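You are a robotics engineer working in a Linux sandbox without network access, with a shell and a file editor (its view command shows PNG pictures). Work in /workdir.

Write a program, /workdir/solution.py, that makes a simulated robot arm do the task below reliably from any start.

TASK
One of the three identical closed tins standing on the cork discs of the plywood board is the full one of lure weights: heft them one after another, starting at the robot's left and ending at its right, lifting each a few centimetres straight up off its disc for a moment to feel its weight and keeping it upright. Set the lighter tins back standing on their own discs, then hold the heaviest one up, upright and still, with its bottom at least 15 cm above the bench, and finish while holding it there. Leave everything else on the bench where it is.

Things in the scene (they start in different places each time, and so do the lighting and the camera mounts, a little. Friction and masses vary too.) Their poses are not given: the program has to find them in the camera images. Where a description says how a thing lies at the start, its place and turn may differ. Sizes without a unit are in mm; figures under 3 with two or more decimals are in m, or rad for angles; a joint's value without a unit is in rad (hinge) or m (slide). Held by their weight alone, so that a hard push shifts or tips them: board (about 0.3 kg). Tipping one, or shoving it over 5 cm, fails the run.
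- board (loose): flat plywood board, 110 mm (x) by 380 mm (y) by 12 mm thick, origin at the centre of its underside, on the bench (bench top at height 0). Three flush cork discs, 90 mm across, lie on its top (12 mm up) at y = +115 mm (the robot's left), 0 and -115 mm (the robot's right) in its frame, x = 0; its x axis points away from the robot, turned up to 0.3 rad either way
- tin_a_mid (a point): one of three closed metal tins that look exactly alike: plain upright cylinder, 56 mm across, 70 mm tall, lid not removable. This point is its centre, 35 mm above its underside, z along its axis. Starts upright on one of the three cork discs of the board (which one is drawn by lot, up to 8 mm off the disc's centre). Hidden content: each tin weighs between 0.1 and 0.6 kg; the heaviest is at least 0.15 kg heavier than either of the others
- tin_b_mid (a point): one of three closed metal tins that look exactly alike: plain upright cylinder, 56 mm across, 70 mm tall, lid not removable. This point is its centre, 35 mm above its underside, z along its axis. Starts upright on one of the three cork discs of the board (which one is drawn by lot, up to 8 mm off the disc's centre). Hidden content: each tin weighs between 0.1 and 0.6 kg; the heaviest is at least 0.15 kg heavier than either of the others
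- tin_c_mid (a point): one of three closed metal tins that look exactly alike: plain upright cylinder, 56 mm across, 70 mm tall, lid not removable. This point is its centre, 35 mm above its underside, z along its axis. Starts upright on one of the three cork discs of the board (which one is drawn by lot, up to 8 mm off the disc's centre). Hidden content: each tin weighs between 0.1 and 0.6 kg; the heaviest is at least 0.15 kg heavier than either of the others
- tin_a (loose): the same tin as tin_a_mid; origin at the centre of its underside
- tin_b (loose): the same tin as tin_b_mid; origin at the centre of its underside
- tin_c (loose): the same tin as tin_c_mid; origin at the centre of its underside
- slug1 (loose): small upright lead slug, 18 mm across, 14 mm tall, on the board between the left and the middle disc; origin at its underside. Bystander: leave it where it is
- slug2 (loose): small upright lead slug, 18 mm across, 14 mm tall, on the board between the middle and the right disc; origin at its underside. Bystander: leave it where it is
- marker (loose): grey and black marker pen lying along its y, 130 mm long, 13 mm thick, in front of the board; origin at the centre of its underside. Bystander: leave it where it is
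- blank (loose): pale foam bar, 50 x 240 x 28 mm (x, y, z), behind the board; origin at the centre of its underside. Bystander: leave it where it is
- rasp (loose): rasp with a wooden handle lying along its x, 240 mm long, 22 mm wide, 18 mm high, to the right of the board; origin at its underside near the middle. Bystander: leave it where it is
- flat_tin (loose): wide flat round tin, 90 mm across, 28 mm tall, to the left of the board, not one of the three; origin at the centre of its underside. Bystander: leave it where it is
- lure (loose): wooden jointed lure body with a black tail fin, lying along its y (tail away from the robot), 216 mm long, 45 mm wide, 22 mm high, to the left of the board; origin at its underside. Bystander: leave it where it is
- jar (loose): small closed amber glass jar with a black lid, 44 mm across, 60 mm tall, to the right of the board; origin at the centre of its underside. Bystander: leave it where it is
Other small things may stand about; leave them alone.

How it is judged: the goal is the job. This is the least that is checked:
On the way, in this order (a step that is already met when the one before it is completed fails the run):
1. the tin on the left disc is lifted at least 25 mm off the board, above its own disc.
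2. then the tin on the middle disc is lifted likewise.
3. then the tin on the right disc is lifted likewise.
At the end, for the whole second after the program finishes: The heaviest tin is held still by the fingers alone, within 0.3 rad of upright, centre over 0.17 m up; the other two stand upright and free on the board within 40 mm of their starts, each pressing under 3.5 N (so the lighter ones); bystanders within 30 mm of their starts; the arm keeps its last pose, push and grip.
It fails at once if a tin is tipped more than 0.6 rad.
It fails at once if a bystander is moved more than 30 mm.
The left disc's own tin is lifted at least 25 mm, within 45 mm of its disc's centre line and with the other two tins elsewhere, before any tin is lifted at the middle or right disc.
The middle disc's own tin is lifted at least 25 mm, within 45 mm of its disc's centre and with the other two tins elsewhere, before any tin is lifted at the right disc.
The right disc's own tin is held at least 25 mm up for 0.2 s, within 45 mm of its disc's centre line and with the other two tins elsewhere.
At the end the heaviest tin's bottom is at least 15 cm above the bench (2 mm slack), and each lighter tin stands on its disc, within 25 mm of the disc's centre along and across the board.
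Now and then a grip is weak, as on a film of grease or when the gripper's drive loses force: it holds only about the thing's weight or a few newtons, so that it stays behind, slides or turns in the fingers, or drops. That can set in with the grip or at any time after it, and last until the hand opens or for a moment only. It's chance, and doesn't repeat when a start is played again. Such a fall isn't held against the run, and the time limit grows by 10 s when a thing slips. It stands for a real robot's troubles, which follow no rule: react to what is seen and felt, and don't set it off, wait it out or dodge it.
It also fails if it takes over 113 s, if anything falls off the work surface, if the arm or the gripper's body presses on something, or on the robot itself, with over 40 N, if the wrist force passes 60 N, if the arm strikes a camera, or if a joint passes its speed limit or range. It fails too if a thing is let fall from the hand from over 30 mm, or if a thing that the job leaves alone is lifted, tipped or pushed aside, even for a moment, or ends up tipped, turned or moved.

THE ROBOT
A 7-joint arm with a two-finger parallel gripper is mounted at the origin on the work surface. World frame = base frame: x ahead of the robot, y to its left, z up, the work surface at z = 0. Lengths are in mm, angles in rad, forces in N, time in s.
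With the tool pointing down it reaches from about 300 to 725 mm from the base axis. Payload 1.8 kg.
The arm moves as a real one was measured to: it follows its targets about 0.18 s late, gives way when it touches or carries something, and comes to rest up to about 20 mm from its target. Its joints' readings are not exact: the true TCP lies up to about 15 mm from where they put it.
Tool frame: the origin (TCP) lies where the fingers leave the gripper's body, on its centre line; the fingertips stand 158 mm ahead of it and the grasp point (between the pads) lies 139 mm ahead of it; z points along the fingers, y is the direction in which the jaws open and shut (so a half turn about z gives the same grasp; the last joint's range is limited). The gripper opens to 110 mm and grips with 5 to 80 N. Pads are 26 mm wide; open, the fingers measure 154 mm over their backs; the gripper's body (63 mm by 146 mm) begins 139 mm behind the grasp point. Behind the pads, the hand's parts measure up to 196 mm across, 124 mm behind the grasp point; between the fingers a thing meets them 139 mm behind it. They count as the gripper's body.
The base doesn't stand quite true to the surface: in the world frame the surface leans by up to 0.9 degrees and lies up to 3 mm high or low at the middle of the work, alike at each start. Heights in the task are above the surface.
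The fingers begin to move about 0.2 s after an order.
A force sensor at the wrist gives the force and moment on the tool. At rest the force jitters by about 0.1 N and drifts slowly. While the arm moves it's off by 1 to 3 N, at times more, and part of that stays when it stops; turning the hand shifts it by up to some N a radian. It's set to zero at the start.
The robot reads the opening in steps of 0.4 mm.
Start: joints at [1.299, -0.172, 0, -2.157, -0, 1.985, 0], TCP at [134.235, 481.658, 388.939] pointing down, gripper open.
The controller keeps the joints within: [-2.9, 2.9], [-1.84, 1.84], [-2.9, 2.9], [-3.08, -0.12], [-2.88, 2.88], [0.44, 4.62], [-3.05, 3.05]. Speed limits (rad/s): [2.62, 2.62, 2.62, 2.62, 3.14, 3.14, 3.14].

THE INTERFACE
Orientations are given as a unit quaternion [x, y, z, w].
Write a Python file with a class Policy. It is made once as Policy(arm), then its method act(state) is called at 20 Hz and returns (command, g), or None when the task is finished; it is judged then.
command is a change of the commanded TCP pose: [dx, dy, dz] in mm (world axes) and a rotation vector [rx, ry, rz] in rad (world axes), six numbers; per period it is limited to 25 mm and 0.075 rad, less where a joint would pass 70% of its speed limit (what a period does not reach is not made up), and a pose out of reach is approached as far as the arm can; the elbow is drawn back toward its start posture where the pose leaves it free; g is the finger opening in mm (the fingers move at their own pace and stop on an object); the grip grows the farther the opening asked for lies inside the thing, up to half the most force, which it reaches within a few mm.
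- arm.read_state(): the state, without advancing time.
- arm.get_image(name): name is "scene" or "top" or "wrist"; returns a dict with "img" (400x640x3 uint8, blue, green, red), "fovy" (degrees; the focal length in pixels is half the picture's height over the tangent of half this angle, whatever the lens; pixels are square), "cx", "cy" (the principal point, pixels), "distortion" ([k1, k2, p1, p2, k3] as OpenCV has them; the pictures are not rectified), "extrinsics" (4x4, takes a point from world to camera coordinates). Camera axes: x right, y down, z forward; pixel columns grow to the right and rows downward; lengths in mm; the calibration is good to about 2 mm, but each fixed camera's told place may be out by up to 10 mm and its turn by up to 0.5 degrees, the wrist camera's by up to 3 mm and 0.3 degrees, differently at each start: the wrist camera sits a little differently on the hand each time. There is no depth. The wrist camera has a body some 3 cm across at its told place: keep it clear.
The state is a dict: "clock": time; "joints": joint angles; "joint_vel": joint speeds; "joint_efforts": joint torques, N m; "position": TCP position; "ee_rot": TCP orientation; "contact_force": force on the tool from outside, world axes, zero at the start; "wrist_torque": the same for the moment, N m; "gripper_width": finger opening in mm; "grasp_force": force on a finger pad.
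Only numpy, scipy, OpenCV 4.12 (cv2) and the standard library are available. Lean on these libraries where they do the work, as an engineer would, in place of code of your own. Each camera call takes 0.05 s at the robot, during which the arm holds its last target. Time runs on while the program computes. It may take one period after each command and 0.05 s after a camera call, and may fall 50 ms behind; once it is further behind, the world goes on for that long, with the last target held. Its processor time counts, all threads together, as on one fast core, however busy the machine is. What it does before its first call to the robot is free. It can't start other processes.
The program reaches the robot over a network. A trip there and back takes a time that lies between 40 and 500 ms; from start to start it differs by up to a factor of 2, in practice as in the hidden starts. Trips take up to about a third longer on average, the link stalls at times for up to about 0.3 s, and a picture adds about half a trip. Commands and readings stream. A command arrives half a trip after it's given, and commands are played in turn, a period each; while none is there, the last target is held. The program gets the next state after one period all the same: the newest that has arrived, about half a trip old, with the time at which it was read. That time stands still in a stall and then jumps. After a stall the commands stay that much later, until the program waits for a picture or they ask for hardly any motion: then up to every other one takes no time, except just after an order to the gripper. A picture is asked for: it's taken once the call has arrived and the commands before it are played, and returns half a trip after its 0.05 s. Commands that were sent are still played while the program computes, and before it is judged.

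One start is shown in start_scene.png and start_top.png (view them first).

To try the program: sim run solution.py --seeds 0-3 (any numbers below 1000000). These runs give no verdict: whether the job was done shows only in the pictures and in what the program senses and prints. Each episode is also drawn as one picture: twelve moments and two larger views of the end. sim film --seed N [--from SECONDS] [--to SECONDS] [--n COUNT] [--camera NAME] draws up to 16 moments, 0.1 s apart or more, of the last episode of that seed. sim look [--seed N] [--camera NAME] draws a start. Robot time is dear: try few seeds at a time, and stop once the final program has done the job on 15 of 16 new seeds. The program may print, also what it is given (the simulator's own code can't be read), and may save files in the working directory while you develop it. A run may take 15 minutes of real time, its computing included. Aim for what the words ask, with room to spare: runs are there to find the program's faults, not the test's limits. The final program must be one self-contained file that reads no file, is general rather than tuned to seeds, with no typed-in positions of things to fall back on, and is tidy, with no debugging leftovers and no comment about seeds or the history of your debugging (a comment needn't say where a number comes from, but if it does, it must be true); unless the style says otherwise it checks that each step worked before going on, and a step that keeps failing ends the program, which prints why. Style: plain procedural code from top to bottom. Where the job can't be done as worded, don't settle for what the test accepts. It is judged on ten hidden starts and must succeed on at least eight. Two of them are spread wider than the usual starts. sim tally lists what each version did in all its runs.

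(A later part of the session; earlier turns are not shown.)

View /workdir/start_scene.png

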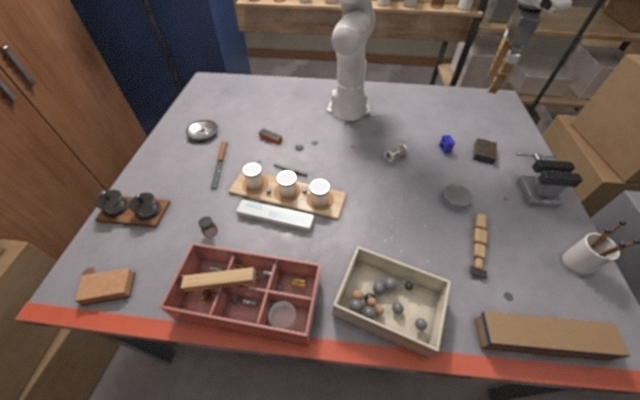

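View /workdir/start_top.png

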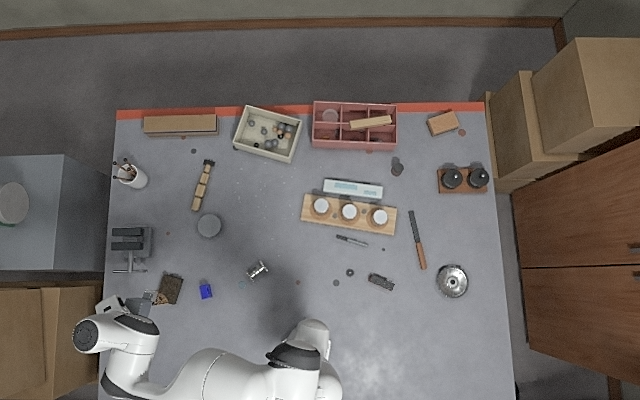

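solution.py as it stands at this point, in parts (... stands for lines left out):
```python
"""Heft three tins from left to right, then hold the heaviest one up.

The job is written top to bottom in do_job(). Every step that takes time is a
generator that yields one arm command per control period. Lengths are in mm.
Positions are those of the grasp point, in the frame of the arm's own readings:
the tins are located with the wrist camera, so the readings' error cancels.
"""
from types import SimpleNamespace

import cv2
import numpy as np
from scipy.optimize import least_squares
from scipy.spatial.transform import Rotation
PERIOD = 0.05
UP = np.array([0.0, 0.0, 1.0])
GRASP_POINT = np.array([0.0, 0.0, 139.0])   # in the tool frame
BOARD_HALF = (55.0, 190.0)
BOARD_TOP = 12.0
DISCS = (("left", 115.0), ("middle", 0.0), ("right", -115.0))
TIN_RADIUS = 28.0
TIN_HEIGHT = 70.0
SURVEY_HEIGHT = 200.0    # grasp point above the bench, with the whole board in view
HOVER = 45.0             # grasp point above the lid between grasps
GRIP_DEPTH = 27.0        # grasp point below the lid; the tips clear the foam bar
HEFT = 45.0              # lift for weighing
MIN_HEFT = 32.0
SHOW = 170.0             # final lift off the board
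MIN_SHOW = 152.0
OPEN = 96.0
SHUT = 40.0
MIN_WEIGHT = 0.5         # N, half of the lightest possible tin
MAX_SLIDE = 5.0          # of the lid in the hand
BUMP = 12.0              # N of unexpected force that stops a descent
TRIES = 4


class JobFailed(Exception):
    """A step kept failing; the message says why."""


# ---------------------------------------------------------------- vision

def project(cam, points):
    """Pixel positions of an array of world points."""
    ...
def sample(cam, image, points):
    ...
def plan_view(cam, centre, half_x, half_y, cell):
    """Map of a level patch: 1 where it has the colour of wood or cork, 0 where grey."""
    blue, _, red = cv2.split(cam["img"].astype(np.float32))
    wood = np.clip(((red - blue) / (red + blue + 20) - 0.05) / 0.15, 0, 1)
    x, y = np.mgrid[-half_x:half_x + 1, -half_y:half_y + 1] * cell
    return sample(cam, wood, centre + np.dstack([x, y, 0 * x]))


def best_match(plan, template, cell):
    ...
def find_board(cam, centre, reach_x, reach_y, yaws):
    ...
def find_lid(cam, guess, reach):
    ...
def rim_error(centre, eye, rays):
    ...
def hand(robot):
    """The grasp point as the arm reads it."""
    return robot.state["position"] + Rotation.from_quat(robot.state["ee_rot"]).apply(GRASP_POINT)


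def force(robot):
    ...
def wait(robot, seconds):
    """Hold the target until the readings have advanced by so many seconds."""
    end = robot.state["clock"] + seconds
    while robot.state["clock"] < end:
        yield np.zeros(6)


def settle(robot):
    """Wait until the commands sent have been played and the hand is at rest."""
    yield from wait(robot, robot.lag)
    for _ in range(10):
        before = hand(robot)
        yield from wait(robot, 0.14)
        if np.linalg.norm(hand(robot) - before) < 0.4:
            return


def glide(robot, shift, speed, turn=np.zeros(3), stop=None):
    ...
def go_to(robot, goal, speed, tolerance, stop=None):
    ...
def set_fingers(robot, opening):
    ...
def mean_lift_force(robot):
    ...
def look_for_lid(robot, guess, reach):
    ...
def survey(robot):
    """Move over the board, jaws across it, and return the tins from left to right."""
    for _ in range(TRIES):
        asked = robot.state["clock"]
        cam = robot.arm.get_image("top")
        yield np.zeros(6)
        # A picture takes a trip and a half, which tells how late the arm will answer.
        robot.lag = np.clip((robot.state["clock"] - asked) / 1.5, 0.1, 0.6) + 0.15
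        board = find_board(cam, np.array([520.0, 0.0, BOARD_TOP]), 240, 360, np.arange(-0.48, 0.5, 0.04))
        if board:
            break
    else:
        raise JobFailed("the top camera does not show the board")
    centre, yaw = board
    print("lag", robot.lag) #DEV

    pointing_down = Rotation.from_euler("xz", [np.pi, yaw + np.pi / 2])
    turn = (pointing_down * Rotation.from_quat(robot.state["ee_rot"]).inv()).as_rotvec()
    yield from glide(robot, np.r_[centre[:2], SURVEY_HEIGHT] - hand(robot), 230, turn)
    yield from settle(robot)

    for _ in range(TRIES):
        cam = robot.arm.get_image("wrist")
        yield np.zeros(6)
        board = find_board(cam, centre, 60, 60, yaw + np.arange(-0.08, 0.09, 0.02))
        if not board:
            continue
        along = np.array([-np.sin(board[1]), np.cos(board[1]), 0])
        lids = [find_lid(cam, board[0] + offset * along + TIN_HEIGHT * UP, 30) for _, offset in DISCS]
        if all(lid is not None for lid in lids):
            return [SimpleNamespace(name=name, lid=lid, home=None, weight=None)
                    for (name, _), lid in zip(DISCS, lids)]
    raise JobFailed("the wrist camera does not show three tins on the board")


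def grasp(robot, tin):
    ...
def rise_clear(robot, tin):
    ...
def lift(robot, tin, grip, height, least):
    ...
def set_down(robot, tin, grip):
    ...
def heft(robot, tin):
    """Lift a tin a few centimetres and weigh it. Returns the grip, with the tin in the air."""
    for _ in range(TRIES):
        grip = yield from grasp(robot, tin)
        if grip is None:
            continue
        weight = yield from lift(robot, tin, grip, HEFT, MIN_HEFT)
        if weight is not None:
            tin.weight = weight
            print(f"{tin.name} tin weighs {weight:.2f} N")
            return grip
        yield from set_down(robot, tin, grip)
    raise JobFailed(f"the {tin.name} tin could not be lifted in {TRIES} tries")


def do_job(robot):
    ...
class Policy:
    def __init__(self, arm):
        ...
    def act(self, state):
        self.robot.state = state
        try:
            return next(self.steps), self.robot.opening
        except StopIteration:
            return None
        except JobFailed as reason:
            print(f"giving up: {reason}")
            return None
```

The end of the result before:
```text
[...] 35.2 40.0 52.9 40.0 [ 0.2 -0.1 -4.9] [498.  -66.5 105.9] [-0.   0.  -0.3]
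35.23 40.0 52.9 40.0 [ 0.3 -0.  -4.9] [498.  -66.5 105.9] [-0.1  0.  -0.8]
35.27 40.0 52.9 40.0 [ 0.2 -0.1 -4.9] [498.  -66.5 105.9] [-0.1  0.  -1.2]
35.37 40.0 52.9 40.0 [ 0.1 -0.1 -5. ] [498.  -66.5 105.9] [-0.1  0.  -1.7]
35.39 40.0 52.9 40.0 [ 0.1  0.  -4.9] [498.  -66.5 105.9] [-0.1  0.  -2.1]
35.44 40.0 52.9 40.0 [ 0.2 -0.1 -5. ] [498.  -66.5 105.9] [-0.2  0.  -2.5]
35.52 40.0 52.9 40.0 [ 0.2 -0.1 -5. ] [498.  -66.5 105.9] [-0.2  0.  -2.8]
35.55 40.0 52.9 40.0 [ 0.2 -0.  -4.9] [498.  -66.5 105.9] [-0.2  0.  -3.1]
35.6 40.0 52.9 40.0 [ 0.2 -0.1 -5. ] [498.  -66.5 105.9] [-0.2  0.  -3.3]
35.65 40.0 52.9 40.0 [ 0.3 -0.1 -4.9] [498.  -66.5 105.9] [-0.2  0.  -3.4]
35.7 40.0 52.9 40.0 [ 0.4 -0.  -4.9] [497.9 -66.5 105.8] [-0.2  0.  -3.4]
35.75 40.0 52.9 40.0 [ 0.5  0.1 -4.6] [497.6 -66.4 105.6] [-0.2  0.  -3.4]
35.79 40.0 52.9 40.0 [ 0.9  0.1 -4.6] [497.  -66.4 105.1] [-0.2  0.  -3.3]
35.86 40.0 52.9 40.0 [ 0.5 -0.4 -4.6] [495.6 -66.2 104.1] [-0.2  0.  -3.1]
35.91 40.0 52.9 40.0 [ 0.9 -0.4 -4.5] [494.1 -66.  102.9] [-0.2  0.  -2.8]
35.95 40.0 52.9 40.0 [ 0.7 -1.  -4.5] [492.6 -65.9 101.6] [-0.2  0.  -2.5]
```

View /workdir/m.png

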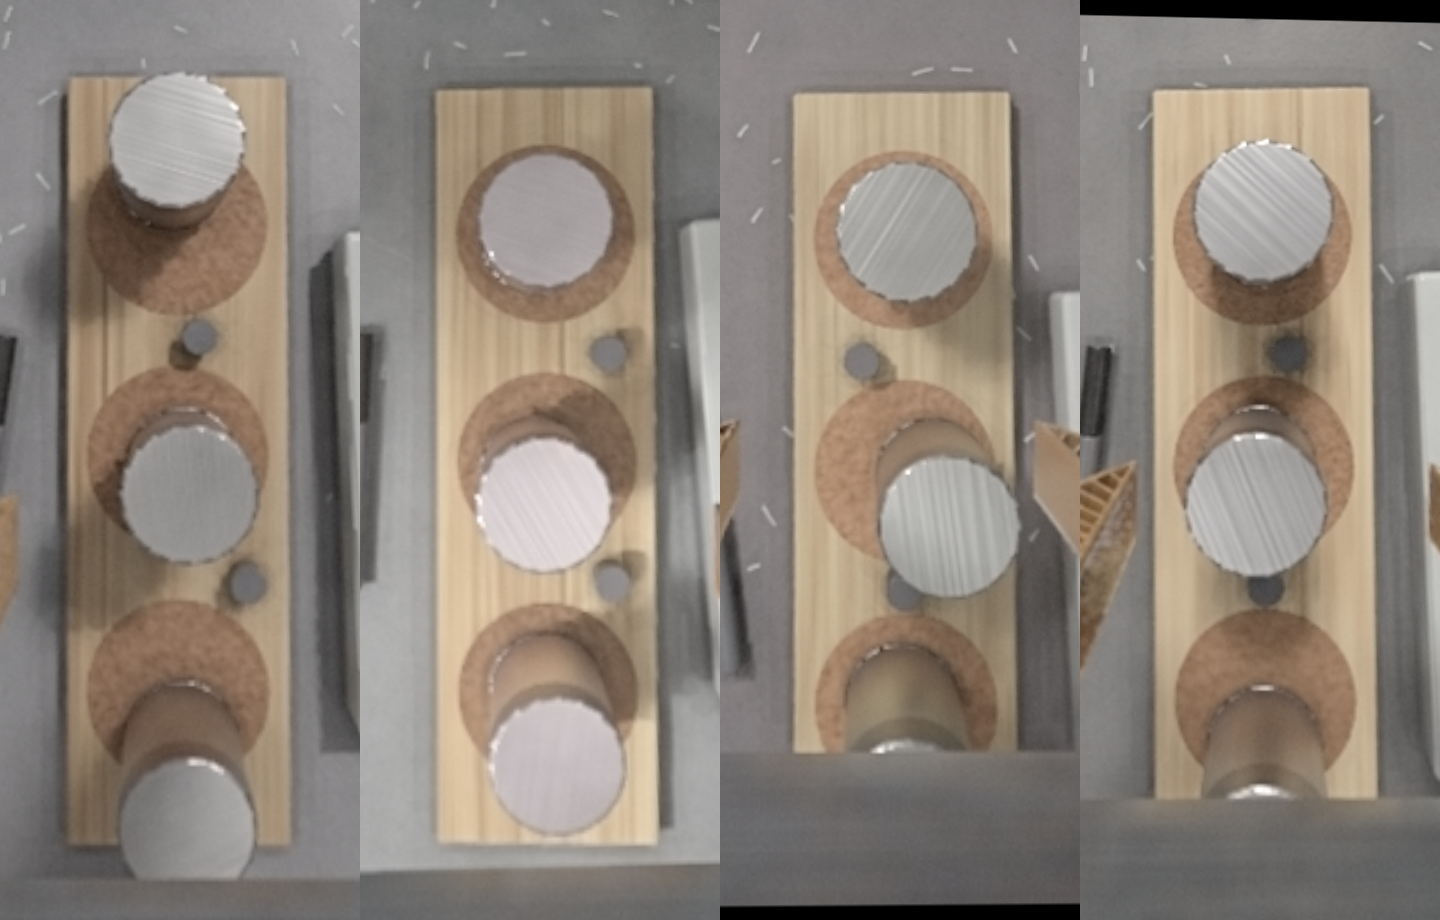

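```bash
cd /workdir; python3 - <<'E'
import pickle,glob,numpy as np
from scipy.spatial.transform import Rotation as R
np.set_printoptions(precision=1,suppress=True)
L,I=pickle.load(open(sorted(glob.glob('d/r_*'))[1],'rb'))
p=np.array(L[0]['position']); r=R.from_quat(L[0]['ee_rot']); last=None; z=0; mv=np.zeros(3)
for l in L[:-1]:
    c=l['out'][0]
    if abs(c).max()>1e-9:
        if z>5:
            rad=np.r_[p[:2],0]/np.hypot(*p[:2]); B=np.array([rad,np.cross([0,0,1],rad),[0,0,1]])
            print(round(l['clock'],1),'move',B@mv,'err',B@(l['position']-p),'tilt',B@(R.from_quat(l['ee_rot'])*r.inv()).as_rotvec()*57.3,round(l['contact_force'][2],1)); mv=np.zeros(3)
        z=0
    else: z+=1
    p=p+c[:3]; r=R.from_rotvec(c[3:])*r; mv=mv+c[:3]
E
```

```bash
cd /workdir; cat > solution.py <<'E'
"""Heft three tins from left to right, then hold the heaviest one up.

The job is written top to bottom in do_job(). Every step that takes time is a
generator that yields one arm command per control period. Lengths are in mm.
Places are given in the frame of the arm's own readings: board and tins are
located with the wrist camera, so the error of those readings cancels.
"""
from types import SimpleNamespace

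import cv2
import numpy as np
from scipy.optimize import least_squares
from scipy.spatial.transform import Rotation

PERIOD = 0.05
UP = np.array([0.0, 0.0, 1.0])
LEVEL = np.array([1.0, 1.0, 0.0])
GRASP_POINT = np.array([0.0, 0.0, 139.0])   # in the tool frame

BOARD_HALF = np.array([55.0, 190.0])
BOARD_TOP = 12.0
DISCS = (("left", 115.0), ("middle", 0.0), ("right", -115.0))
TIN_RADIUS = 28.0
TIN_HEIGHT = 70.0

SURVEY_HEIGHT = 240.0    # grasp point above the bench, with the whole board in view
TRAVEL = 65.0            # grasp point above the lids between tins
HOVER = 42.0             # grasp point above the lid for the look before a grasp
GRIP_DEPTH = 30.0        # grasp point below the lid; the tips clear foam bar and slugs
HEFT, MIN_HEFT = 42.0, 31.0      # lift for weighing: aimed at, and least accepted
SHOW, MIN_SHOW = 175.0, 155.0    # final lift off the board, likewise
MAX_RECENTRE = 25.0      # a tin is set back at most this far from where it stood
MAX_MISPLACED = 9.0
MAX_SLIDE = 9.0          # of a tin in the fingers
OPEN, SHUT = 96.0, 40.0

MIN_WEIGHT = 0.5         # N, half the weight of the lightest possible tin
CLEAR_LEAD = 0.9         # N; the full tin is at least 1.47 N heavier than the others
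MIN_SQUEEZE = 10.0       # N on a pad
BUMP = 10.0              # N of unexpected force that stops a descent
TRIES = 4

# Joint friction swallows this much of the command when the arm turns from
# sinking to rising: outward and upward shift, and pitch in rad.
SLACK_OUT, SLACK_UP, SLACK_PITCH = -3.5, 5.5, 0.027


class JobFailed(Exception):
    """A step kept failing; the message says why."""


# ---------------------------------------------------------------- vision

def sample(cam, image, points):
    """Values of an image at a 2-D grid of world points."""
    pose = np.asarray(cam["extrinsics"], float)
    f = image.shape[0] / 2 / np.tan(np.radians(cam["fovy"]) / 2)
    matrix = np.array([[f, 0, cam["cx"]], [0, f, cam["cy"]], [0, 0, 1]])
    pixels, _ = cv2.projectPoints(points.reshape(-1, 3), cv2.Rodrigues(pose[:3, :3])[0], pose[:3, 3],
                                  matrix, np.asarray(cam["distortion"], float))
    pixels = pixels.reshape(points.shape[:2] + (2,)).astype(np.float32)
    return cv2.remap(image, pixels, None, cv2.INTER_LINEAR, borderMode=cv2.BORDER_REPLICATE)


def eye_of(cam):
    return np.linalg.inv(cam["extrinsics"])[:3, 3]


def onto_level(cam, points, height):
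    """Slide points along their lines of sight onto a level plane."""
    eye = eye_of(cam)
    return eye + (points - eye) * (height - eye[2]) / (points[:, 2:] - eye[2])


def plan_view(cam, centre, half_x, half_y, cell):
    """Map of a level patch: 1 where it has the colour of wood or cork, 0 where grey."""
    blue, _, red = cv2.split(cam["img"].astype(np.float32))
    warmth = (red - blue) / (red + blue + 20)
    bench = np.percentile(warmth[::4, ::4], 35)
    wood = np.clip((warmth - bench - 0.04) / 0.12, 0, 1).astype(np.float32)
    x, y = np.mgrid[-half_x:half_x + 1, -half_y:half_y + 1] * cell
    return sample(cam, wood, centre + np.dstack([x, y, 0 * x]))


def best_match(plan, wood, grey, cell):
    """Best place for a pattern of wood and grey: its score and offset from the map's centre."""
    template = (wood / wood.sum() - grey / grey.sum()).astype(np.float32)
    scores = cv2.matchTemplate(plan, template, cv2.TM_CCORR)
    _, score, _, (col, row) = cv2.minMaxLoc(scores)
    return score, cell * np.array([row - scores.shape[0] // 2, col - scores.shape[1] // 2, 0])


def find_edges(cam, points, woodward, span, brightness=0.0):
    """From each point, search along woodward for the step from grey to wood colour.

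    Steps in brightness count too, with the given weight.
    """
    steps = np.arange(-span, span + 0.1, 0.25)
    strips = sample(cam, cam["img"].astype(np.float32), points[:, None] + woodward[:, None] * steps[:, None])
    slopes = cv2.GaussianBlur(np.gradient(strips, axis=1), (0, 0), sigmaX=3, sigmaY=0.7)
    slope = slopes[..., 2] - slopes[..., 0] + brightness * abs(slopes[..., 1])
    edge, strength = slope.argmax(axis=1), slope.max(axis=1)
    seen = (strength > 0.3 * np.percentile(strength, 75)) & (edge > 0) & (edge < len(steps) - 1)
    return points[seen] + woodward[seen] * steps[edge[seen], None]


def match_board(cam, centre, reach_x, reach_y, yaws):
    """Rough pose (x, y, z, yaw) of the board, a wooden strip on grey, or None."""
    cell, half_x, half_y = 4.0, 42, 56
    plan = plan_view(cam, centre, half_x + int(reach_x / cell), half_y + int(reach_y / cell), cell)
    x, y = np.mgrid[-half_x:half_x + 1, -half_y:half_y + 1] * cell
    matches = []
    for yaw in yaws:
        outside = np.maximum(abs(x * np.cos(yaw) + y * np.sin(yaw)) - BOARD_HALF[0],
                             abs(y * np.cos(yaw) - x * np.sin(yaw)) - BOARD_HALF[1])
        matches.append(best_match(plan, outside < 0, (outside >= 0) & (outside < 16), cell) + (yaw,))
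    score, shift, yaw = max(matches, key=lambda match: match[0])
    print("board", round(score, 2), centre + shift, round(yaw, 2)) #DEV
    return np.r_[centre + shift, yaw] if score > 0.25 else None


def outline_error(pose, cam, edges):
    """How far each edge point lies outside the outline of the board at pose."""
    local = Rotation.from_euler("z", -pose[3]).apply(onto_level(cam, edges, pose[2]) - pose[:3])
    return (abs(local[:, :2]) - BOARD_HALF).max(axis=1)


def fit_board(cam, pose):
    """Refine the board's pose on its outline, or None. The height follows from its size."""
    points, inward = [], []
    for normal, tangent in (([1, 0], [0, 1]), ([-1, 0], [0, 1]), ([0, 1], [1, 0]), ([0, -1], [1, 0])):
        for share in np.linspace(-0.85, 0.85, 30):
            points.append(np.r_[(normal + share * np.array(tangent)) * BOARD_HALF, 0])
            inward.append(-np.r_[normal, 0])
    for span in (14, 5):
        turn = Rotation.from_euler("z", pose[3])
        edges = find_edges(cam, pose[:3] + turn.apply(points), turn.apply(inward), span)
        if len(edges) < 40:
            return None
        fit = least_squares(outline_error, pose, args=(cam, edges), loss="cauchy", x_scale=[1, 1, 1, 0.01])
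        pose = fit.x
    print("fit", pose, np.sum(abs(fit.fun) < 1.5) / len(points)) #DEV
    return pose if np.sum(abs(fit.fun) < 1.5) > 0.55 * len(points) else None


def rim_error(centre, cam, edges):
    """How far each edge point lies outside the rim of a level lid at centre."""
    return np.linalg.norm(onto_level(cam, edges, centre[2]) - centre, axis=1) - TIN_RADIUS


def fit_lid(cam, centre):
    """Refine a lid's centre on its rim, or None. The height follows from its size."""
    angles = np.linspace(0, 2 * np.pi, 90, endpoint=False)
    spokes = np.c_[np.cos(angles), np.sin(angles), 0 * angles]
    for span, brightness in ((9, 0.0), (5, 0.0), (2.5, 0.5)):
        edges = find_edges(cam, centre + TIN_RADIUS * spokes, spokes, span, brightness)
        if len(edges) < 20:
            return None
        fit = least_squares(rim_error, centre, args=(cam, edges), loss="cauchy", f_scale=0.5)
        centre = fit.x
    print("  lid", centre, round(np.sum(abs(fit.fun) < 1) / len(spokes), 2)) #DEV
    return centre if np.sum(abs(fit.fun) < 1) > 0.55 * len(spokes) else None


def find_lid(cam, guess, reach):
    """Centre of the lid, a grey disc on wood, within reach of guess, or None."""
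    radius = np.hypot(*np.mgrid[-38:39, -38:39])
    ring = (radius > TIN_RADIUS + 2) & (radius < 38)
    plan = plan_view(cam, guess, 38 + reach, 38 + reach, 1.0)
    return fit_lid(cam, guess + best_match(plan, ring, radius < TIN_RADIUS - 2, 1.0)[1])


# ---------------------------------------------------------------- arm

def hand(robot):
    """The grasp point as the arm reads it."""
    return robot.state["position"] + Rotation.from_quat(robot.state["ee_rot"]).apply(GRASP_POINT)


def force(robot):
    return np.asarray(robot.state["contact_force"], float)


def take_picture(robot, name):
    """Fetch a picture, and from the time it takes learn how long a network trip is."""
    asked = robot.state["clock"]
    cam = robot.arm.get_image(name)
    yield np.zeros(6)
    robot.trips.append((robot.state["clock"] - asked - 2 * PERIOD) / 1.5)
    return cam


def wait(robot, seconds):
    """Hold the target until the readings have advanced by so many seconds."""
    end = robot.state["clock"] + seconds
    while robot.state["clock"] < end:
        yield np.zeros(6)


def settle(robot):
    """Wait until the commands sent have been played and the hand is at rest."""
    yield from wait(robot, np.clip(np.median(robot.trips), 0.05, 0.6) + 0.2)
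    for _ in range(10):
        before = hand(robot)
        yield from wait(robot, 0.14)
        if np.linalg.norm(hand(robot) - before) < 0.4:
            return


def take_up_slack(robot, heading):
    """Before rising (+1) or sinking (-1), make up for what joint friction will swallow."""
    outward = hand(robot) * LEVEL / np.linalg.norm(hand(robot)[:2])
    slack = np.r_[SLACK_OUT * outward + SLACK_UP * UP, SLACK_PITCH * np.cross(UP, outward)]
    share, robot.heading = (heading - robot.heading) / 2, heading
    for _ in range(3):
        yield share * slack / 3


def glide(robot, shift, speed, turn=np.zeros(3), stop=None):
    """Shift the target smoothly at about a mean speed, unless stop() cuts the move short."""
    if abs(shift[2]) > 8 and np.sign(shift[2]) != robot.heading:
        yield from take_up_slack(robot, np.sign(shift[2]))
    seconds = 0.3 + max(np.linalg.norm(shift) / speed, np.linalg.norm(turn) / 0.5)
    for share in np.diff(-np.cos(np.linspace(0, np.pi, int(seconds / PERIOD) + 1)) / 2):
        if stop and stop():
            return
        yield share * np.r_[shift, turn]


def move_fingers(robot, opening, arrived):
    """Order an opening. True once arrived(width) holds and the fingers have stopped."""
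    robot.opening = opening
    for _ in range(20):
        before = robot.state["gripper_width"]
        yield from wait(robot, 0.09)
        width = robot.state["gripper_width"]
        if arrived(width) and abs(width - before) < 0.5:
            return True
    return False


def open_fingers(robot):
    for _ in range(TRIES):
        if (yield from move_fingers(robot, OPEN, lambda width: width > OPEN - 4)):
            return
    raise JobFailed("the fingers do not open")


def mean_vertical_force(robot):
    readings = []
    for _ in range(7):
        yield from wait(robot, 0.03)
        readings.append(force(robot)[2])
    return np.mean(readings)


def gripping(robot):
    """Whether the fingers are squeezing something as wide as a tin."""
    return (abs(robot.state["gripper_width"] - 2 * TIN_RADIUS) < 8
            and robot.state["grasp_force"] > MIN_SQUEEZE)


# ---------------------------------------------------------------- steps

def survey(robot):
    """Move over the board, jaws across it, and return the tins from left to right."""
    for _ in range(TRIES):
        cam = yield from take_picture(robot, "top")
        rough = match_board(cam, np.array([520.0, 0.0, BOARD_TOP]), 240, 360, np.arange(-0.48, 0.5, 0.04))
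        if rough is not None:
            break
    else:
        raise JobFailed("the top camera does not show the board")

    pointing_down = Rotation.from_euler("xz", [np.pi, rough[3] + np.pi / 2])
    turn = (pointing_down * Rotation.from_quat(robot.state["ee_rot"]).inv()).as_rotvec()
    viewpoint = rough[:3] * LEVEL + pointing_down.apply([-15.0, 0.0, -SURVEY_HEIGHT])
    yield from glide(robot, viewpoint - hand(robot), 230, turn)
    yield from settle(robot)

    for _ in range(TRIES):
        cam = yield from take_picture(robot, "wrist")
        pose = match_board(cam, rough[:3], 60, 60, rough[3] + np.arange(-0.08, 0.09, 0.02))
        if pose is not None:
            pose = fit_board(cam, pose)
        if pose is not None:
            break
    else:
        raise JobFailed("the wrist camera does not show the board")

    tins = []
    for name, offset in DISCS:
        centred = pose[:3] + Rotation.from_euler("z", pose[3]).apply([0.0, offset, TIN_HEIGHT])
        # centred: the lid of a tin on the disc's centre; lid: where it last stood;
        # home: where it is to be set back.
        tins.append(SimpleNamespace(name=name, centred=centred, lid=centred, home=None, weights=[]))
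    return tins


def look_for_lid(robot, guess, reach):
    """Locate a lid with the wrist camera; None if two pictures don't show it."""
    for _ in range(2):
        cam = yield from take_picture(robot, "wrist")
        lid = find_lid(cam, guess, reach)
        if lid is not None:
            return lid
    return None


def hover_over(robot, tin):
    """Go up, across and down to just above a tin. True if it is seen standing there."""
    way = tin.lid + TRAVEL * UP - hand(robot)
    if way[2] > 0:
        yield from glide(robot, way[2] * UP, 130)
        way = way * LEVEL
    yield from glide(robot, way, 160)
    yield from glide(robot, (HOVER - TRAVEL) * UP, 100)
    yield from settle(robot)
    print("  hover", round(robot.state["clock"], 1), hand(robot) - tin.lid) #DEV
    lid = yield from look_for_lid(robot, tin.lid, 45)
    if lid is None or abs(lid[2] - tin.centred[2]) > 20:
        return False
    tin.lid = lid
    return True


def straddle(robot, tin):
    """Lower the open fingers around a tin. True once it is seen centred between them."""
    free = force(robot)

    def bumped():
        return np.linalg.norm(force(robot) - free) > BUMP

    if np.linalg.norm((tin.lid - hand(robot))[:2]) > 10:
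        yield from glide(robot, (tin.lid - hand(robot)) * LEVEL, 80)
        yield from settle(robot)
    for _ in range(5):
        yield from glide(robot, tin.lid - GRIP_DEPTH * UP - hand(robot), 80, stop=bumped)
        yield from settle(robot)
        if bumped():
            return False
        lid = yield from look_for_lid(robot, tin.lid, 20)
        if lid is None:
            return False
        tin.lid = lid
        print("  straddle", round(robot.state["clock"], 1), hand(robot) - lid + GRIP_DEPTH * UP) #DEV
        if abs(lid - GRIP_DEPTH * UP - hand(robot)).max() < 3.5:
            return True
    return False


def grasp(robot, tin):
    """Take hold of a standing tin and return a record of the grip."""
    for _ in range(TRIES):
        if not (yield from hover_over(robot, tin)):
            trouble = "it is not seen standing near its disc"
        elif not (yield from straddle(robot, tin)):
            trouble = "the fingers could not be centred around it"
        else:
            if tin.home is None:
                off = (tin.centred - tin.lid) * LEVEL
                tin.home = tin.lid + off * MAX_RECENTRE / max(np.linalg.norm(off), MAX_RECENTRE)
                print("  off centre", off) #DEV
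            # tare: the force with empty fingers; lid: the lid's place from the grasp point.
            tare = yield from mean_vertical_force(robot)
            grip = SimpleNamespace(tin=tin, tare=tare, lid=tin.lid - hand(robot))
            yield from move_fingers(robot, SHUT, lambda width: width < 2 * TIN_RADIUS + 8)
            print("  shut", round(robot.state["clock"], 1), robot.state["gripper_width"], round(robot.state["grasp_force"], 1), force(robot), round(tare, 2)) #DEV
            if gripping(robot):
                return grip
            trouble = "the fingers got no firm hold"
            yield from open_fingers(robot)
        print(f"{tin.name} tin: {trouble}")
    raise JobFailed(f"the {tin.name} tin could not be grasped: {trouble}")


def lift(robot, grip, height, least):
    """Raise the held tin straight up. Returns its weight, or None if the grip is failing."""
    board = grip.tin.lid[2]
    for _ in range(TRIES):
        yield from glide(robot, (board + height - hand(robot)[2] - grip.lid[2]) * UP, 75,
                         stop=lambda: not gripping(robot))
        yield from settle(robot)
        if not gripping(robot) or hand(robot)[2] + grip.lid[2] - board > least + 3:
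            break
    weight = grip.tare - (yield from mean_vertical_force(robot))
    lid = yield from look_for_lid(robot, hand(robot) + grip.lid, 20)
    if lid is None:
        return None
    slide = np.linalg.norm(lid - hand(robot) - grip.lid)
    print("  lifted", round(robot.state["clock"], 1), round(weight, 2), lid - hand(robot) - grip.lid, lid - grip.tin.lid, round(robot.state["grasp_force"], 1)) #DEV
    if slide > MAX_SLIDE:
        grip.lid = lid - hand(robot)
        return None
    still_there = abs(grip.tare - force(robot)[2] - weight) < 1.0
    if gripping(robot) and still_there and weight > MIN_WEIGHT and lid[2] - board > least:
        return weight
    return None


def set_down(robot, grip):
    """Lower the tin onto its disc until the disc carries it, and open the fingers."""
    def unloaded():
        return force(robot)[2] > grip.tare - MIN_WEIGHT

    def landed_or_lost():
        return force(robot)[2] > grip.tare + 4 or robot.state["gripper_width"] < 2 * TIN_RADIUS - 8

    if not unloaded():
        way = grip.tin.home - grip.lid - hand(robot)
        if np.linalg.norm(way[:2]) > 6 and way[2] < -20:
            yield from glide(robot, way * LEVEL, 70)
            way = way[2] * UP
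        # The arm springs back by about 1 mm for each newton that it is relieved of.
        yield from glide(robot, way - (grip.tare - force(robot)[2] + 1) * UP, 60, stop=landed_or_lost)
        yield from settle(robot)
        for _ in range(8):
            print("  down", round(robot.state["clock"], 1), hand(robot) + grip.lid - grip.tin.home, force(robot)) #DEV
            if unloaded():
                break
            yield from glide(robot, -4 * UP, 60)
            yield from settle(robot)
        else:
            raise JobFailed(f"the {grip.tin.name} tin does not come to rest on its disc")
        grip.tin.lid = grip.tin.home
    yield from open_fingers(robot)


def put_back(robot, grip):
    """Stand the held tin on its disc and see that it is there."""
    tin = grip.tin
    for attempt in range(TRIES):
        if attempt:
            print(f"{tin.name} tin: not standing in its place, setting it again")
            grip = yield from heft(robot, tin)
        yield from set_down(robot, grip)
        lid = yield from look_for_lid(robot, tin.lid, 30)
        if lid is not None:
            tin.lid = lid
            print("  put", round(robot.state["clock"], 1), lid - tin.home, lid - tin.centred, force(robot)) #DEV
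            if np.linalg.norm((lid - tin.home)[:2]) < MAX_MISPLACED:
                return
    raise JobFailed(f"the {tin.name} tin could not be set back on its disc")


def heft(robot, tin):
    """Lift a tin a few centimetres and weigh it. Returns the grip, with the tin in the air."""
    for _ in range(TRIES):
        grip = yield from grasp(robot, tin)
        weight = yield from lift(robot, grip, HEFT, MIN_HEFT)
        if weight is not None:
            tin.weights.append(weight)
            print(f"{tin.name} tin weighs {weight:.2f} N")
            return grip
        print(f"{tin.name} tin: the grip did not hold, taking it anew")
        yield from set_down(robot, grip)
    raise JobFailed(f"the {tin.name} tin could not be lifted")


def do_job(robot):
    tins = yield from survey(robot)

    grip = yield from heft(robot, tins[0])
    for tin in tins[1:]:
        yield from put_back(robot, grip)
        grip = yield from heft(robot, tin)

    for _ in range(2 * TRIES):
        _, second, first = sorted(tins, key=lambda tin: np.mean(tin.weights))
        wanted = first
        if np.mean(first.weights) - np.mean(second.weights) < CLEAR_LEAD:
            least_known = min(second, first, key=lambda tin: len(tin.weights))
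            if len(least_known.weights) < 2:
                print(f"too close to call, weighing the {least_known.name} tin again")
                wanted = least_known
        if wanted is first and grip.tin is first:
            if (yield from lift(robot, grip, SHOW, MIN_SHOW)) is not None:
                print(f"holding up the {first.name} tin, the heaviest")
                return
            print(f"{first.name} tin: the grip did not hold, taking it anew")
            yield from set_down(robot, grip)
        else:
            yield from put_back(robot, grip)
        grip = yield from heft(robot, wanted)
    raise JobFailed("the heaviest tin could not be held up")


class Policy:
    def __init__(self, arm):
        self.robot = SimpleNamespace(arm=arm, state=None, opening=OPEN, heading=0, trips=[])
        self.steps = do_job(self.robot)

    def act(self, state):
        self.robot.state = state
        try:
            return next(self.steps), self.robot.opening
        except StopIteration:
            return None
        except JobFailed as reason:
            print(f"giving up: {reason}")
            return None
E
python3 - <<'E'
import pickle,glob,time
from solution import *
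np.set_printoptions(precision=2,suppress=True)
D=pickle.load(open(glob.glob('d/p_*')[0],'rb'))
for i in range(1,7):
    t=time.process_time(); match_board(dict(D['top'],img=cv2.imread(f'pics/look_{i}.png')),np.array([520.,0,12]),240,360,np.arange(-.48,.5,.04))
print(time.process_time()-t)
for f in sorted(glob.glob('d/r_*')):
    L,I=pickle.load(open(f,'rb'))
    r=match_board(I[0],np.array([520.,0,12]),240,360,np.arange(-.48,.5,.04))
    p=match_board(I[1],r[:3],60,60,r[3]+np.arange(-.08,.09,.02)); p=fit_board(I[1],p)
    for n,o in DISCS: find_lid(I[1],p[:3]+Rotation.from_euler('z',p[3]).apply([0,o,70]),45)
for im in I[2:]:
    rb=SimpleNamespace(state=im['st']); h=hand(rb); sh=im['st']['gripper_width']<70
    g=h+27*UP if sh else np.r_[h[:2],85]
    t=time.process_time();l=find_lid(im,g,20); print('     ',sh,l-h,round(time.process_time()-t,3))
E
```

```text
5.1 move [ 415.2 -494.2  -45.4] err [-5.6 -0.5 -1.6] tilt [-0.3  1.  -0.6] -0.1
7.7 move [ 49.7  95.8 -69.9] err [-5.2 -1.9 -2.3] tilt [0.  0.9 1.2] -0.2
9.5 move [  0.7   5.1 -71.1] err [-0.4 -2.1 -0.8] tilt [-0.1  1.1  1.3] 0.3
12.4 move [-4.4  0.6 -1.5] err [ 2.2 -1.5 -1.7] tilt [0.3 1.1 1.1] 1.0
14.9 move [ 0.  0. 45.] err [ 1.8 -0.7 -8.2] tilt [ 0.6 -0.4  1. ] -1.4
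16.4 move [ -3.1  -1.6 -38.5] err [-0.9 -0.9 -2.9] tilt [0.6 1.3 0.8] -1.3
17.5 move [ 6.6  0.3 -5.3] err [-6.4 -0.8 -2.8] tilt [0.6 1.1 0.8] -1.1
18.6 move [ 4.2 -0.  -0.1] err [-7.  -0.8 -2.6] tilt [0.6 1.  0.8] -1.4
19.5 move [ 0.   0.  -2.5] err [-7.  -0.8 -0.3] tilt [0.6 1.  0.8] -0.1
21.4 move [ 0.   0.  -2.5] err [-6.6 -0.8 -0.3] tilt [0.6 1.  0.8] 0.2
23.0 move [ 0.   0.  75.2] err [ 2.7 -0.3 -3.6] tilt [ 0.8 -0.6  0.9] -0.3
25.4 move [ -29.6 -124.1    7.8] err [ 8.4  1.9 -5.4] tilt [ 0.8  0.  -1. ] -0.2
27.3 move [ -5.1  -0.5 -71.6] err [-0.1  0.8 -0.8] tilt [ 0.3  1.3 -0.8] 0.1
28.6 move [11.6  2.1 -4.6] err [-6.2  0.6 -0.6] tilt [ 0.4  1.1 -0.6] 0.2
31.4 move [ 4.4  0.2 -0.2] err [-5.5  0.7 -0.1] tilt [ 0.4  0.8 -0.6] -0.9
33.1 move [ 0.  0. 45.] err [  0.8   0.9 -14.7] tilt [ 0.5  0.4 -0.5] -4.8
35.2 move [-7.4 -0.5 14.6] err [  4.2   1.  -14.1] tilt [ 0.6  0.5 -0.6] -4.9
36.8 move [ -3.2  -0.3 -45.7] err [-2.4  0.8 -8.8] tilt [ 0.5  2.  -0.6] -4.8
38.0 move [10.3  0.5 -5.3] err [-8.8  0.8 -6.3] tilt [ 0.5  1.6 -0.6] -4.0
39.2 move [ 4.3  0.  -1.9] err [-8.8  0.8 -4.5] tilt [ 0.5  1.4 -0.6] -2.2
40.1 move [ 0.   0.  -2.5] err [-8.8  0.8 -2. ] tilt [ 0.5  1.4 -0.6] -1.0
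41.9 move [ 0.   0.  -2.5] err [-6.5  0.8 -0.3] tilt [ 0.5  1.1 -0.6] -0.1
43.4 move [ 0.   0.  69.2] err [ 2.9  1.2 -3.8] tilt [ 0.7 -0.4 -0.5] -0.4
45.6 move [   0.  -108.4    8. ] err [ 9.   2.1 -5.8] tilt [ 0.8  0.  -0.9] -0.1
47.4 move [ -6.9  -3.7 -73.4] err [ 0.1  1.  -0.5] tilt [ 0.3  1.4 -0.8] -0.1
48.8 move [12.2  2.2 -5.3] err [-6.   0.8 -0.7] tilt [ 0.3  1.2 -0.5] 0.0
51.8 move [4.5 0.2 0.2] err [-5.7  0.9 -0.5] tilt [ 0.4  1.  -0.5] 0.2
53.4 move [ 0.  0. 45.] err [  1.8   1.2 -10.2] tilt [ 0.6  0.1 -0.5] -2.5
55.8 move [-9.6 -0.6  9.8] err [ 7.1  1.3 -9.9] tilt [ 0.6  0.4 -0.6] -2.4
57.5 move [ -4.7  -0.2 -45.4] err [-1.3  1.1 -4.6] tilt [ 0.5  1.8 -0.6] -2.4
58.9 move [11.7  0.4 -5.4] err [-7.3  1.  -4.2] tilt [ 0.5  1.5 -0.6] -2.2
60.0 move [ 4.3  0.1 -0.3] err [-7.1  1.  -4. ] tilt [ 0.5  1.3 -0.6] -2.1
60.8 move [ 0.   0.  -2.5] err [-7.1  1.  -1.6] tilt [ 0.5  1.3 -0.6] -0.8
62.6 move [ 0.   0.  -2.5] err [-6.5  1.  -0.3] tilt [ 0.5  1.2 -0.6] -0.0
64.1 move [ 0.   0.  71.8] err [ 2.9  1.4 -4. ] tilt [ 0.7 -0.3 -0.5] 0.0
66.3 move [ -4.  111.4   3.7] err [ 8.7 -2.2 -5.7] tilt [ 0.5 -0.1  1. ] -0.0
68.0 move [ -6.2   1.4 -69.3] err [-0.1 -1.7 -0.8] tilt [0.8 1.3 1. ] -0.1
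69.2 move [12.1 -1.1 -5. ] err [-6.2 -1.6 -0.7] tilt [0.8 1.1 0.9] 0.0
72.1 move [ 4.5 -0.1 -0.1] err [-5.5 -1.6 -0.2] tilt [0.7 0.8 0.9] 0.0
73.7 move [ 1.9  0.1 45.1] err [  0.7  -1.6 -15. ] tilt [0.7 0.3 0.9] -4.9
76.0 move [-7.2  0.1 14.8] err [  3.9  -1.7 -14.2] tilt [0.6 0.5 0.9] -4.8
```

```text
board 0.51 [584.  68.  12.] 0.28
board 0.51 [ 516. -124.   12.] -0.2
board 0.58 [ 584. -144.   12.] -0.0
board 0.58 [484. -44.  12.] -0.36
board 0.56 [468. 120.  12.] -0.08
board 0.49 [540.  24.  12.] -0.12
0.04398637999999999
board 0.59 [ 576. -144.   12.] 0.04
board 0.62 [ 580. -148.   12.] 0.04
fit [ 582.53 -149.6    19.76    0.04] 0.7416666666666667
  lid [574.02  -2.96  74.02] 0.91
  lid [ 584.67 -150.49   81.84] 0.86
  lid [ 589.54 -287.68   82.83] 0.58
board 0.57 [488. -56.  12.] -0.28
board 0.56 [504. -68.  12.] -0.26
fit [502.13 -68.82  14.25  -0.25] 1.0
  lid [526.69  45.28  75.03] 1.0
  lid [495.01 -70.93  74.58] 0.93
  lid [ 472.64 -171.96   88.69] 0.82
  lid [526.54  44.92  74.52] 0.99
      False [ -0.07   2.57 -53.31] 0.013
  lid [525.82  47.21  78.23] 0.87
      False [-3.19 -1.61 22.56] 0.013
  lid [531.1   47.92 117.11] 0.67
      True [-1.19 -3.2  22.78] 0.012
  lid [493.91 -69.2   76.58] 0.89
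      False [ -5.79  -2.61 -54.71] 0.012
  lid [493.48 -66.39  80.63] 0.9
      False [-0.5  -0.17 20.76] 0.015
  lid [498.22 -65.75 127.82] 0.64
      True [ 0.22  0.7  21.95] 0.012
  lid [ 469.98 -174.42   76.96] 0.86
      False [ -8.4   -3.47 -56.38] 0.012
  lid [ 469.78 -170.75   84.92] 0.81
      False [-0.44  0.88 24.97] 0.016
  lid [ 474.59 -172.03  128.23] 0.66
      True [-0.35  1.03 22.81] 0.013
  lid [492.08 -68.59  77.51] 0.89
      False [ -6.44  -0.31 -51.61] 0.013
  lid [491.54 -65.69  81.42] 0.91
      False [-0.47  0.4  21.43] 0.012
  lid [497.91 -65.86 126.16] 0.61
      True [ 0.28  1.2  19.88] 0.013
  lid [494.07 -64.99 246.12] 0.71
      True [ 0.25  1.12 18.23] 0.012
```

```bash
cd /workdir; python3 - <<'E'
s=open('solution.py').read()
def rep(a,b):
    global s
    assert s.count(a)==1,a
    s=s.replace(a,b)
def between(a,b,new):
    global s
    i=s.index(a); j=s.index(b,i); s=s[:i]+new+s[j:]
rep('''TRAVEL = 65.0            # grasp point above the lids between tins
HOVER = 42.0             # grasp point above the lid for the look before a grasp
''','''HOVER = 50.0             # grasp point above the lids between grasps
''')
rep("HEFT, MIN_HEFT = 42.0, 31.0      # lift for weighing: aimed at, and least accepted","HEFT, MIN_HEFT = 48.0, 30.0      # lift for weighing: ordered (the arm sags), least accepted")
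rep("-3.5, 5.5, 0.027","-3.0, 3.0, 0.028")
between("def find_edges","def match_board",'''def find_edges(cam, points, woodward, span):
    """From each point, search along woodward for the step from grey to wood colour."""
    steps = np.arange(-span, span + 0.1, 0.25)
    warmth = cam["img"][..., 2].astype(np.float32) - cam["img"][..., 0]
    strips = sample(cam, warmth, points[:, None] + woodward[:, None] * steps[:, None])
    slope = cv2.GaussianBlur(np.gradient(strips, axis=1), (0, 0), sigmaX=3, sigmaY=0.7)
    edge, strength = slope.argmax(axis=1), slope.max(axis=1)
    seen = (strength > 0.3 * np.percentile(strength, 75)) & (edge > 0) & (edge < len(steps) - 1)
    return points[seen] + woodward[seen] * steps[edge[seen], None]


''')
rep('''    for span, brightness in ((9, 0.0), (5, 0.0), (2.5, 0.5)):
        edges = find_edges(cam, centre + TIN_RADIUS * spokes, spokes, span, brightness)''','''    for span in (9, 5, 3):
        edges = find_edges(cam, centre + TIN_RADIUS * spokes, spokes, span)''')
rep("> 0.55 * len(spokes)","> 0.4 * len(spokes)")
between("def eye_of","def plan_view",'''def onto_plane(cam, points, origin, normal=UP):
    """Slide points along their lines of sight onto the plane through origin."""
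    eye = np.linalg.inv(cam["extrinsics"])[:3, 3]
    return eye + (points - eye) * ((origin - eye) @ normal / ((points - eye) @ normal))[..., None]


''')
rep("onto_level(cam, edges, pose[2])","onto_plane(cam, edges, pose[:3])")
rep("onto_level(cam, edges, centre[2])","onto_plane(cam, edges, centre)")
rep('''            return
        yield share * np.r_[shift, turn]
''','''            return
        robot.target = robot.target + share * shift
        yield share * np.r_[shift, turn]


def way_to(robot, goal):
    """The shift of the target that brings the unloaded hand to goal."""
    return goal + robot.give - robot.target
''')
rep('''    yield from glide(robot, viewpoint - hand(robot), 230, turn)''','''    robot.target = hand(robot)
    yield from glide(robot, way_to(robot, viewpoint), 230, turn)''')
between("def look_for_lid","def grasp(",'''def see_standing(robot, tin, reach):
    """Update where a tin stands from a wrist picture. False if two pictures don't show it."""
    for _ in range(2):
        cam = yield from take_picture(robot, "wrist")
        lid = find_lid(cam, tin.lid, reach)
        if lid is not None and abs(lid[2] - tin.centred[2]) < 20:
            # A partly seen rim gives a poor height, so the board's height bounds it.
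            tin.lid = onto_plane(cam, lid, np.clip(lid, tin.centred - 5, tin.centred + 5))
            return True
    return False


def see_slide(robot, grip):
    """How far the held tin has slid down the fingers; None if two pictures don't show it."""
    for _ in range(2):
        cam = yield from take_picture(robot, "wrist")
        expected = hand(robot) + grip.lid
        lid = find_lid(cam, expected, 20)
        if lid is not None:
            # The camera looks at the fingers aslant, so a slide shifts the lid in the picture.
            across_pads = Rotation.from_quat(robot.state["ee_rot"]).apply([1.0, 0.0, 0.0])
            return expected[2] - onto_plane(cam, lid, expected, across_pads)[2]
    return None


def hover_over(robot, tin):
    """Go up and across to just above a tin. True if it is seen standing there."""
    rise = way_to(robot, tin.lid + HOVER * UP)[2]
    if rise > 0:
        yield from glide(robot, rise * UP, 130)
    yield from glide(robot, way_to(robot, tin.lid + HOVER * UP), 150)
    yield from settle(robot)
    print("  hover", round(robot.state["clock"], 1), hand(robot) - tin.lid) #DEV
    if hand(robot)[2] < tin.lid[2] + HOVER - 20:
        raise JobFailed("the hand does not rise clear of the tins")
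    return (yield from see_standing(robot, tin, 45))


def straddle(robot, tin):
    """Lower the open fingers around a tin. True once it is seen centred between them."""
    free = force(robot)

    def bumped():
        return np.linalg.norm(force(robot) - free) > BUMP

    if np.linalg.norm(way_to(robot, tin.lid)[:2]) > 10:
        yield from glide(robot, way_to(robot, tin.lid) * LEVEL, 80)
    way = way_to(robot, tin.lid - GRIP_DEPTH * UP)
    for attempt in range(5):
        yield from glide(robot, way, 80, stop=bumped)
        yield from settle(robot)
        if bumped() or not (yield from see_standing(robot, tin, 20)):
            return False
        if attempt == 0:
            robot.give = robot.target - hand(robot)
        way = tin.lid - GRIP_DEPTH * UP - hand(robot)
        print("  straddle", round(robot.state["clock"], 1), -way, robot.give) #DEV
        if abs(way).max() < 4:
            return True
    return False


''')
between('''    lid = yield from look_for_lid(robot, hand(robot) + grip.lid, 20)''',"def set_down",'''    slide = yield from see_slide(robot, grip)
    if slide is None:
        return None
    print("  lifted", round(robot.state["clock"], 1), round(weight, 2), "slide", round(slide, 1), hand(robot) + grip.lid - grip.tin.lid, round(robot.state["grasp_force"], 1)) #DEV
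    if abs(slide) > MAX_SLIDE:
        grip.lid = grip.lid - slide * UP
        return None
    high_enough = hand(robot)[2] + grip.lid[2] - max(slide, 0) - board > least
    still_there = gripping(robot) and abs(grip.tare - force(robot)[2] - weight) < 1.0
    return weight if high_enough and still_there and weight > MIN_WEIGHT else None


''')
between("        way = grip.tin.home - grip.lid - hand(robot)","        yield from settle(robot)",'''        goal = grip.tin.home - grip.lid - 2 * UP
        way = way_to(robot, goal)
        if np.linalg.norm(way[:2]) > 8 and way[2] < -25:
            yield from glide(robot, way * LEVEL, 70)
        yield from glide(robot, way_to(robot, goal), 60, stop=landed_or_lost)
''')
between("        lid = yield from look_for_lid(robot, tin.lid, 30)","    raise JobFailed(f\"the {tin.name} tin could not be set",'''        if (yield from see_standing(robot, tin, 30)):
            print("  put", round(robot.state["clock"], 1), tin.lid - tin.home, tin.lid - tin.centred, force(robot)) #DEV
            if np.linalg.norm((tin.lid - tin.home)[:2]) < MAX_MISPLACED:
                return
''')
rep('''        self.robot = SimpleNamespace(arm=arm, state=None, opening=OPEN, heading=0, trips=[])''','''        self.robot = SimpleNamespace(
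            arm=arm, state=None, opening=OPEN,
            target=None,        # where the grasp point has been ordered to
            give=np.zeros(3),   # target minus actual place, at the end of the last descent
            heading=0,          # last vertical direction: +1 up, -1 down
            trips=[])           # measured network trip times''')
open('solution.py','w').write(s)
E
mv solution.py src.py; cat > build.sh <<'E'
grep -v '#DEV$' src.py > solution.py; cat src.py wrap.txt > dev.py
E
sh build.sh; sim run dev.py --seeds 3,5
```

```text
seed 3: ran (58.38 s)
  peaks (forces smoothed over 0.04 s; joint_speed as a share of its limit): {'wrist_N': 14.24, 'joint_speed': 0.28}
  printed:
    board 0.59 [ 576. -144.   12.] 0.04
    board 0.62 [ 580. -152.   12.] 0.04
    fit [ 582.  -150.9   19.5    0. ] 0.7583333333333333
      hover 7.8 [ 0.7  3.  47.8]
      lid [574.3  -2.1  89.8] 1.0
      lid [574.2   0.9  89.7] 1.0
      straddle 11.2 [ 0.3 -0.6 -2.5] [-0.2 -2.3  2.5]
      off centre [  3.1 -36.9  -0. ]
      shut 12.2 53.676 39.8 [-1.1  0.1  0.8] -0.3
      lid [571.6   1.5 126.3] 0.8
      lifted 14.6 4.74 slide -0.2 [-3.2  0.8 37.1] 39.8
    left tin weighs 4.74 N
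      down 17.0 [-2.5  0.5  0.5] [-2.3  0.1  1.6]
      lid [573.9 -23.5  89.9] 0.93
      put 18.2 [-2.5  0.5  0.2] [-3.5 12.5  0.4] [-0.2  0.1 -0.2]
      hover 21.0 [-4.6 -1.  50.5]
      lid [ 584.1 -147.3   90.7] 0.96
      lid [ 584.4 -145.2   90.3] 0.96
      straddle 23.7 [-0.2 -3.3  0.5] [-0.3 -1.2  2.4]
      off centre [-2.3 -5.7 -0. ]
      shut 24.8 53.676 39.8 [-0.9  0.4  0.9] -0.26
      lid [ 583.3 -143.5  131.6] 0.83
      lifted 27.1 2.49 slide -0.9 [-1.1  2.1 41.3] 39.8
    middle tin weighs 2.49 N
      down 28.9 [-0.2  2.2  0. ] [-0.9  0.6  0.8]
      lid [ 581.5 -148.9   90.4] 0.94
      put 30.1 [-0.5  2.   0.1] [-0.5  2.   0.9] [ 0.   0.2 -0.1]
      hover 33.5 [-4.1  1.5 50.4]
      lid [ 587.1 -281.1   91.1] 0.8
      lid [ 587.4 -279.1   90.6] 0.74
      straddle 36.6 [-0.1 -1.9  0.3] [-0.6 -1.3  2.6]
      off centre [-0.7 13.3 -0. ]
      shut 37.9 53.676 39.9 [-0.7  0.2  0.5] -0.17
      lid [ 588.2 -278.7  130.3] 0.52
      lifted 40.3 1.14 slide 1.1 [-0.2  1.3 43.4] 40.0
    right tin weighs 1.14 N
      down 42.6 [-1.   0.4 -1.1] [-0.8  0.3 -0.1]
      lid [ 585.6 -265.4   90.6] 1.0
      put 43.7 [-1.1  0.4 -0. ] [-1.1  0.4  1.1] [-0.3  0.1 -0.2]
      hover 47.2 [-2.3  3.  49.9]
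      lid [574.1 -26.1  90.5] 0.96
      lid [573.7 -23.8  89.8] 0.92
      straddle 49.9 [ 0.  -1.   0.7] [-0.3 -2.7  2.6]
      shut 50.9 52.92 39.9 [-0.9  0.3  0.5] 0.13
      lid [570.7 -24.7 127.1] 0.79
      lifted 53.5 5.13 slide 1.7 [-3.3 -1.6 37.2] 39.9
    left tin weighs 5.13 N
      lid [572.9 -25.7 262.2] 0.48
      lifted 56.9 5.27 slide 2.2 [ -1.3  -2.6 172.8] 39.9
    holding up the left tin, the heaviest
    /workdir/d/r_1799220046.pk
seed 5: ran (46.34 s)
  peaks (forces smoothed over 0.04 s; joint_speed as a share of its limit): {'wrist_N': 11.98, 'joint_speed': 0.23}
  printed:
    board 0.57 [476. 104.  12.] -0.12
    board 0.59 [488. 100.  12.] -0.14
    fit [486.8  99.3  13.1  -0.1] 1.0
      hover 7.3 [-2.  -3.  46.2]
      lid [488.4 242.8  82.9] 0.91
      lid [486.9 244.6  83.1] 1.0
      straddle 10.9 [ 3.9 -3.6 -2.1] [-2.3  1.8  1.9]
      off centre [ 15.9 -31.4  -0. ]
      shut 11.9 53.676 39.8 [-0.7 -0.8  1.8] 0.13
      lid [489.4 244.5 124.9] 0.81
      lifted 14.3 2.76 slide -0.7 [-2.4  0.5 41.4] 39.8
    left tin weighs 2.76 N
      down 16.8 [-2.2  2.4  0.2] [-1.  -0.6  2.3]
      lid [500.5 224.1  83.9] 0.93
      put 18.0 [2.3 1.8 0.7] [-2.3 10.9  0.7] [-0.1 -0.4  0. ]
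      hover 20.9 [-1.7  3.7 49.6]
      lid [480.  109.9  82.4] 0.98
      lid [478.8 112.4  83.6] 0.92
      straddle 24.2 [ 0.1 -0.8 -0.9] [-1.2  0.1  1.7]
      off centre [  8.1 -13.   -0. ]
      shut 25.3 53.676 39.8 [-0.8 -0.7  2.5] -0.03
      lid [477.9 112.9 126.7] 0.86
      lifted 27.8 1.51 slide -0.1 [-1.9  0.5 42.7] 39.8
    middle tin weighs 1.51 N
      down 30.1 [-0.8  1.8  0.3] [-1.3 -0.5  2.5]
      lid [486.7 101.   84. ] 0.93
      put 31.3 [-0.2  1.7  0.4] [-0.2  1.7  0.8] [-0.3 -0.4  0.1]
      hover 34.4 [ 3.6  2.7 48.2]
      lid [467.6  -5.2  86. ] 0.99
      lid [466.9  -2.9  85.7] 1.0
      straddle 37.2 [ 0.4 -3.2 -0.2] [-0.9  1.   2.1]
      off centre [  4.  -11.6  -0. ]
      shut 38.7 53.676 39.8 [-1.2 -0.5  2. ] -0.05
      lid [464.7  -2.8 122.7] 0.71
      lifted 41.3 4.36 slide 0.8 [-4.1  0.4 38. ] 39.8
    right tin weighs 4.36 N
      lid [466.8  -2.7 257.4] 0.43
      lifted 44.8 4.64 slide 0.5 [ -1.9   0.5 172.3] 39.8
    holding up the right tin, the heaviest
    /workdir/d/r_1799220035.pk
seed 3 drawn, picture: /workdir/pics/film_7_3.png
seed 5 drawn, picture: /workdir/pics/film_7_5.png
2 run
```

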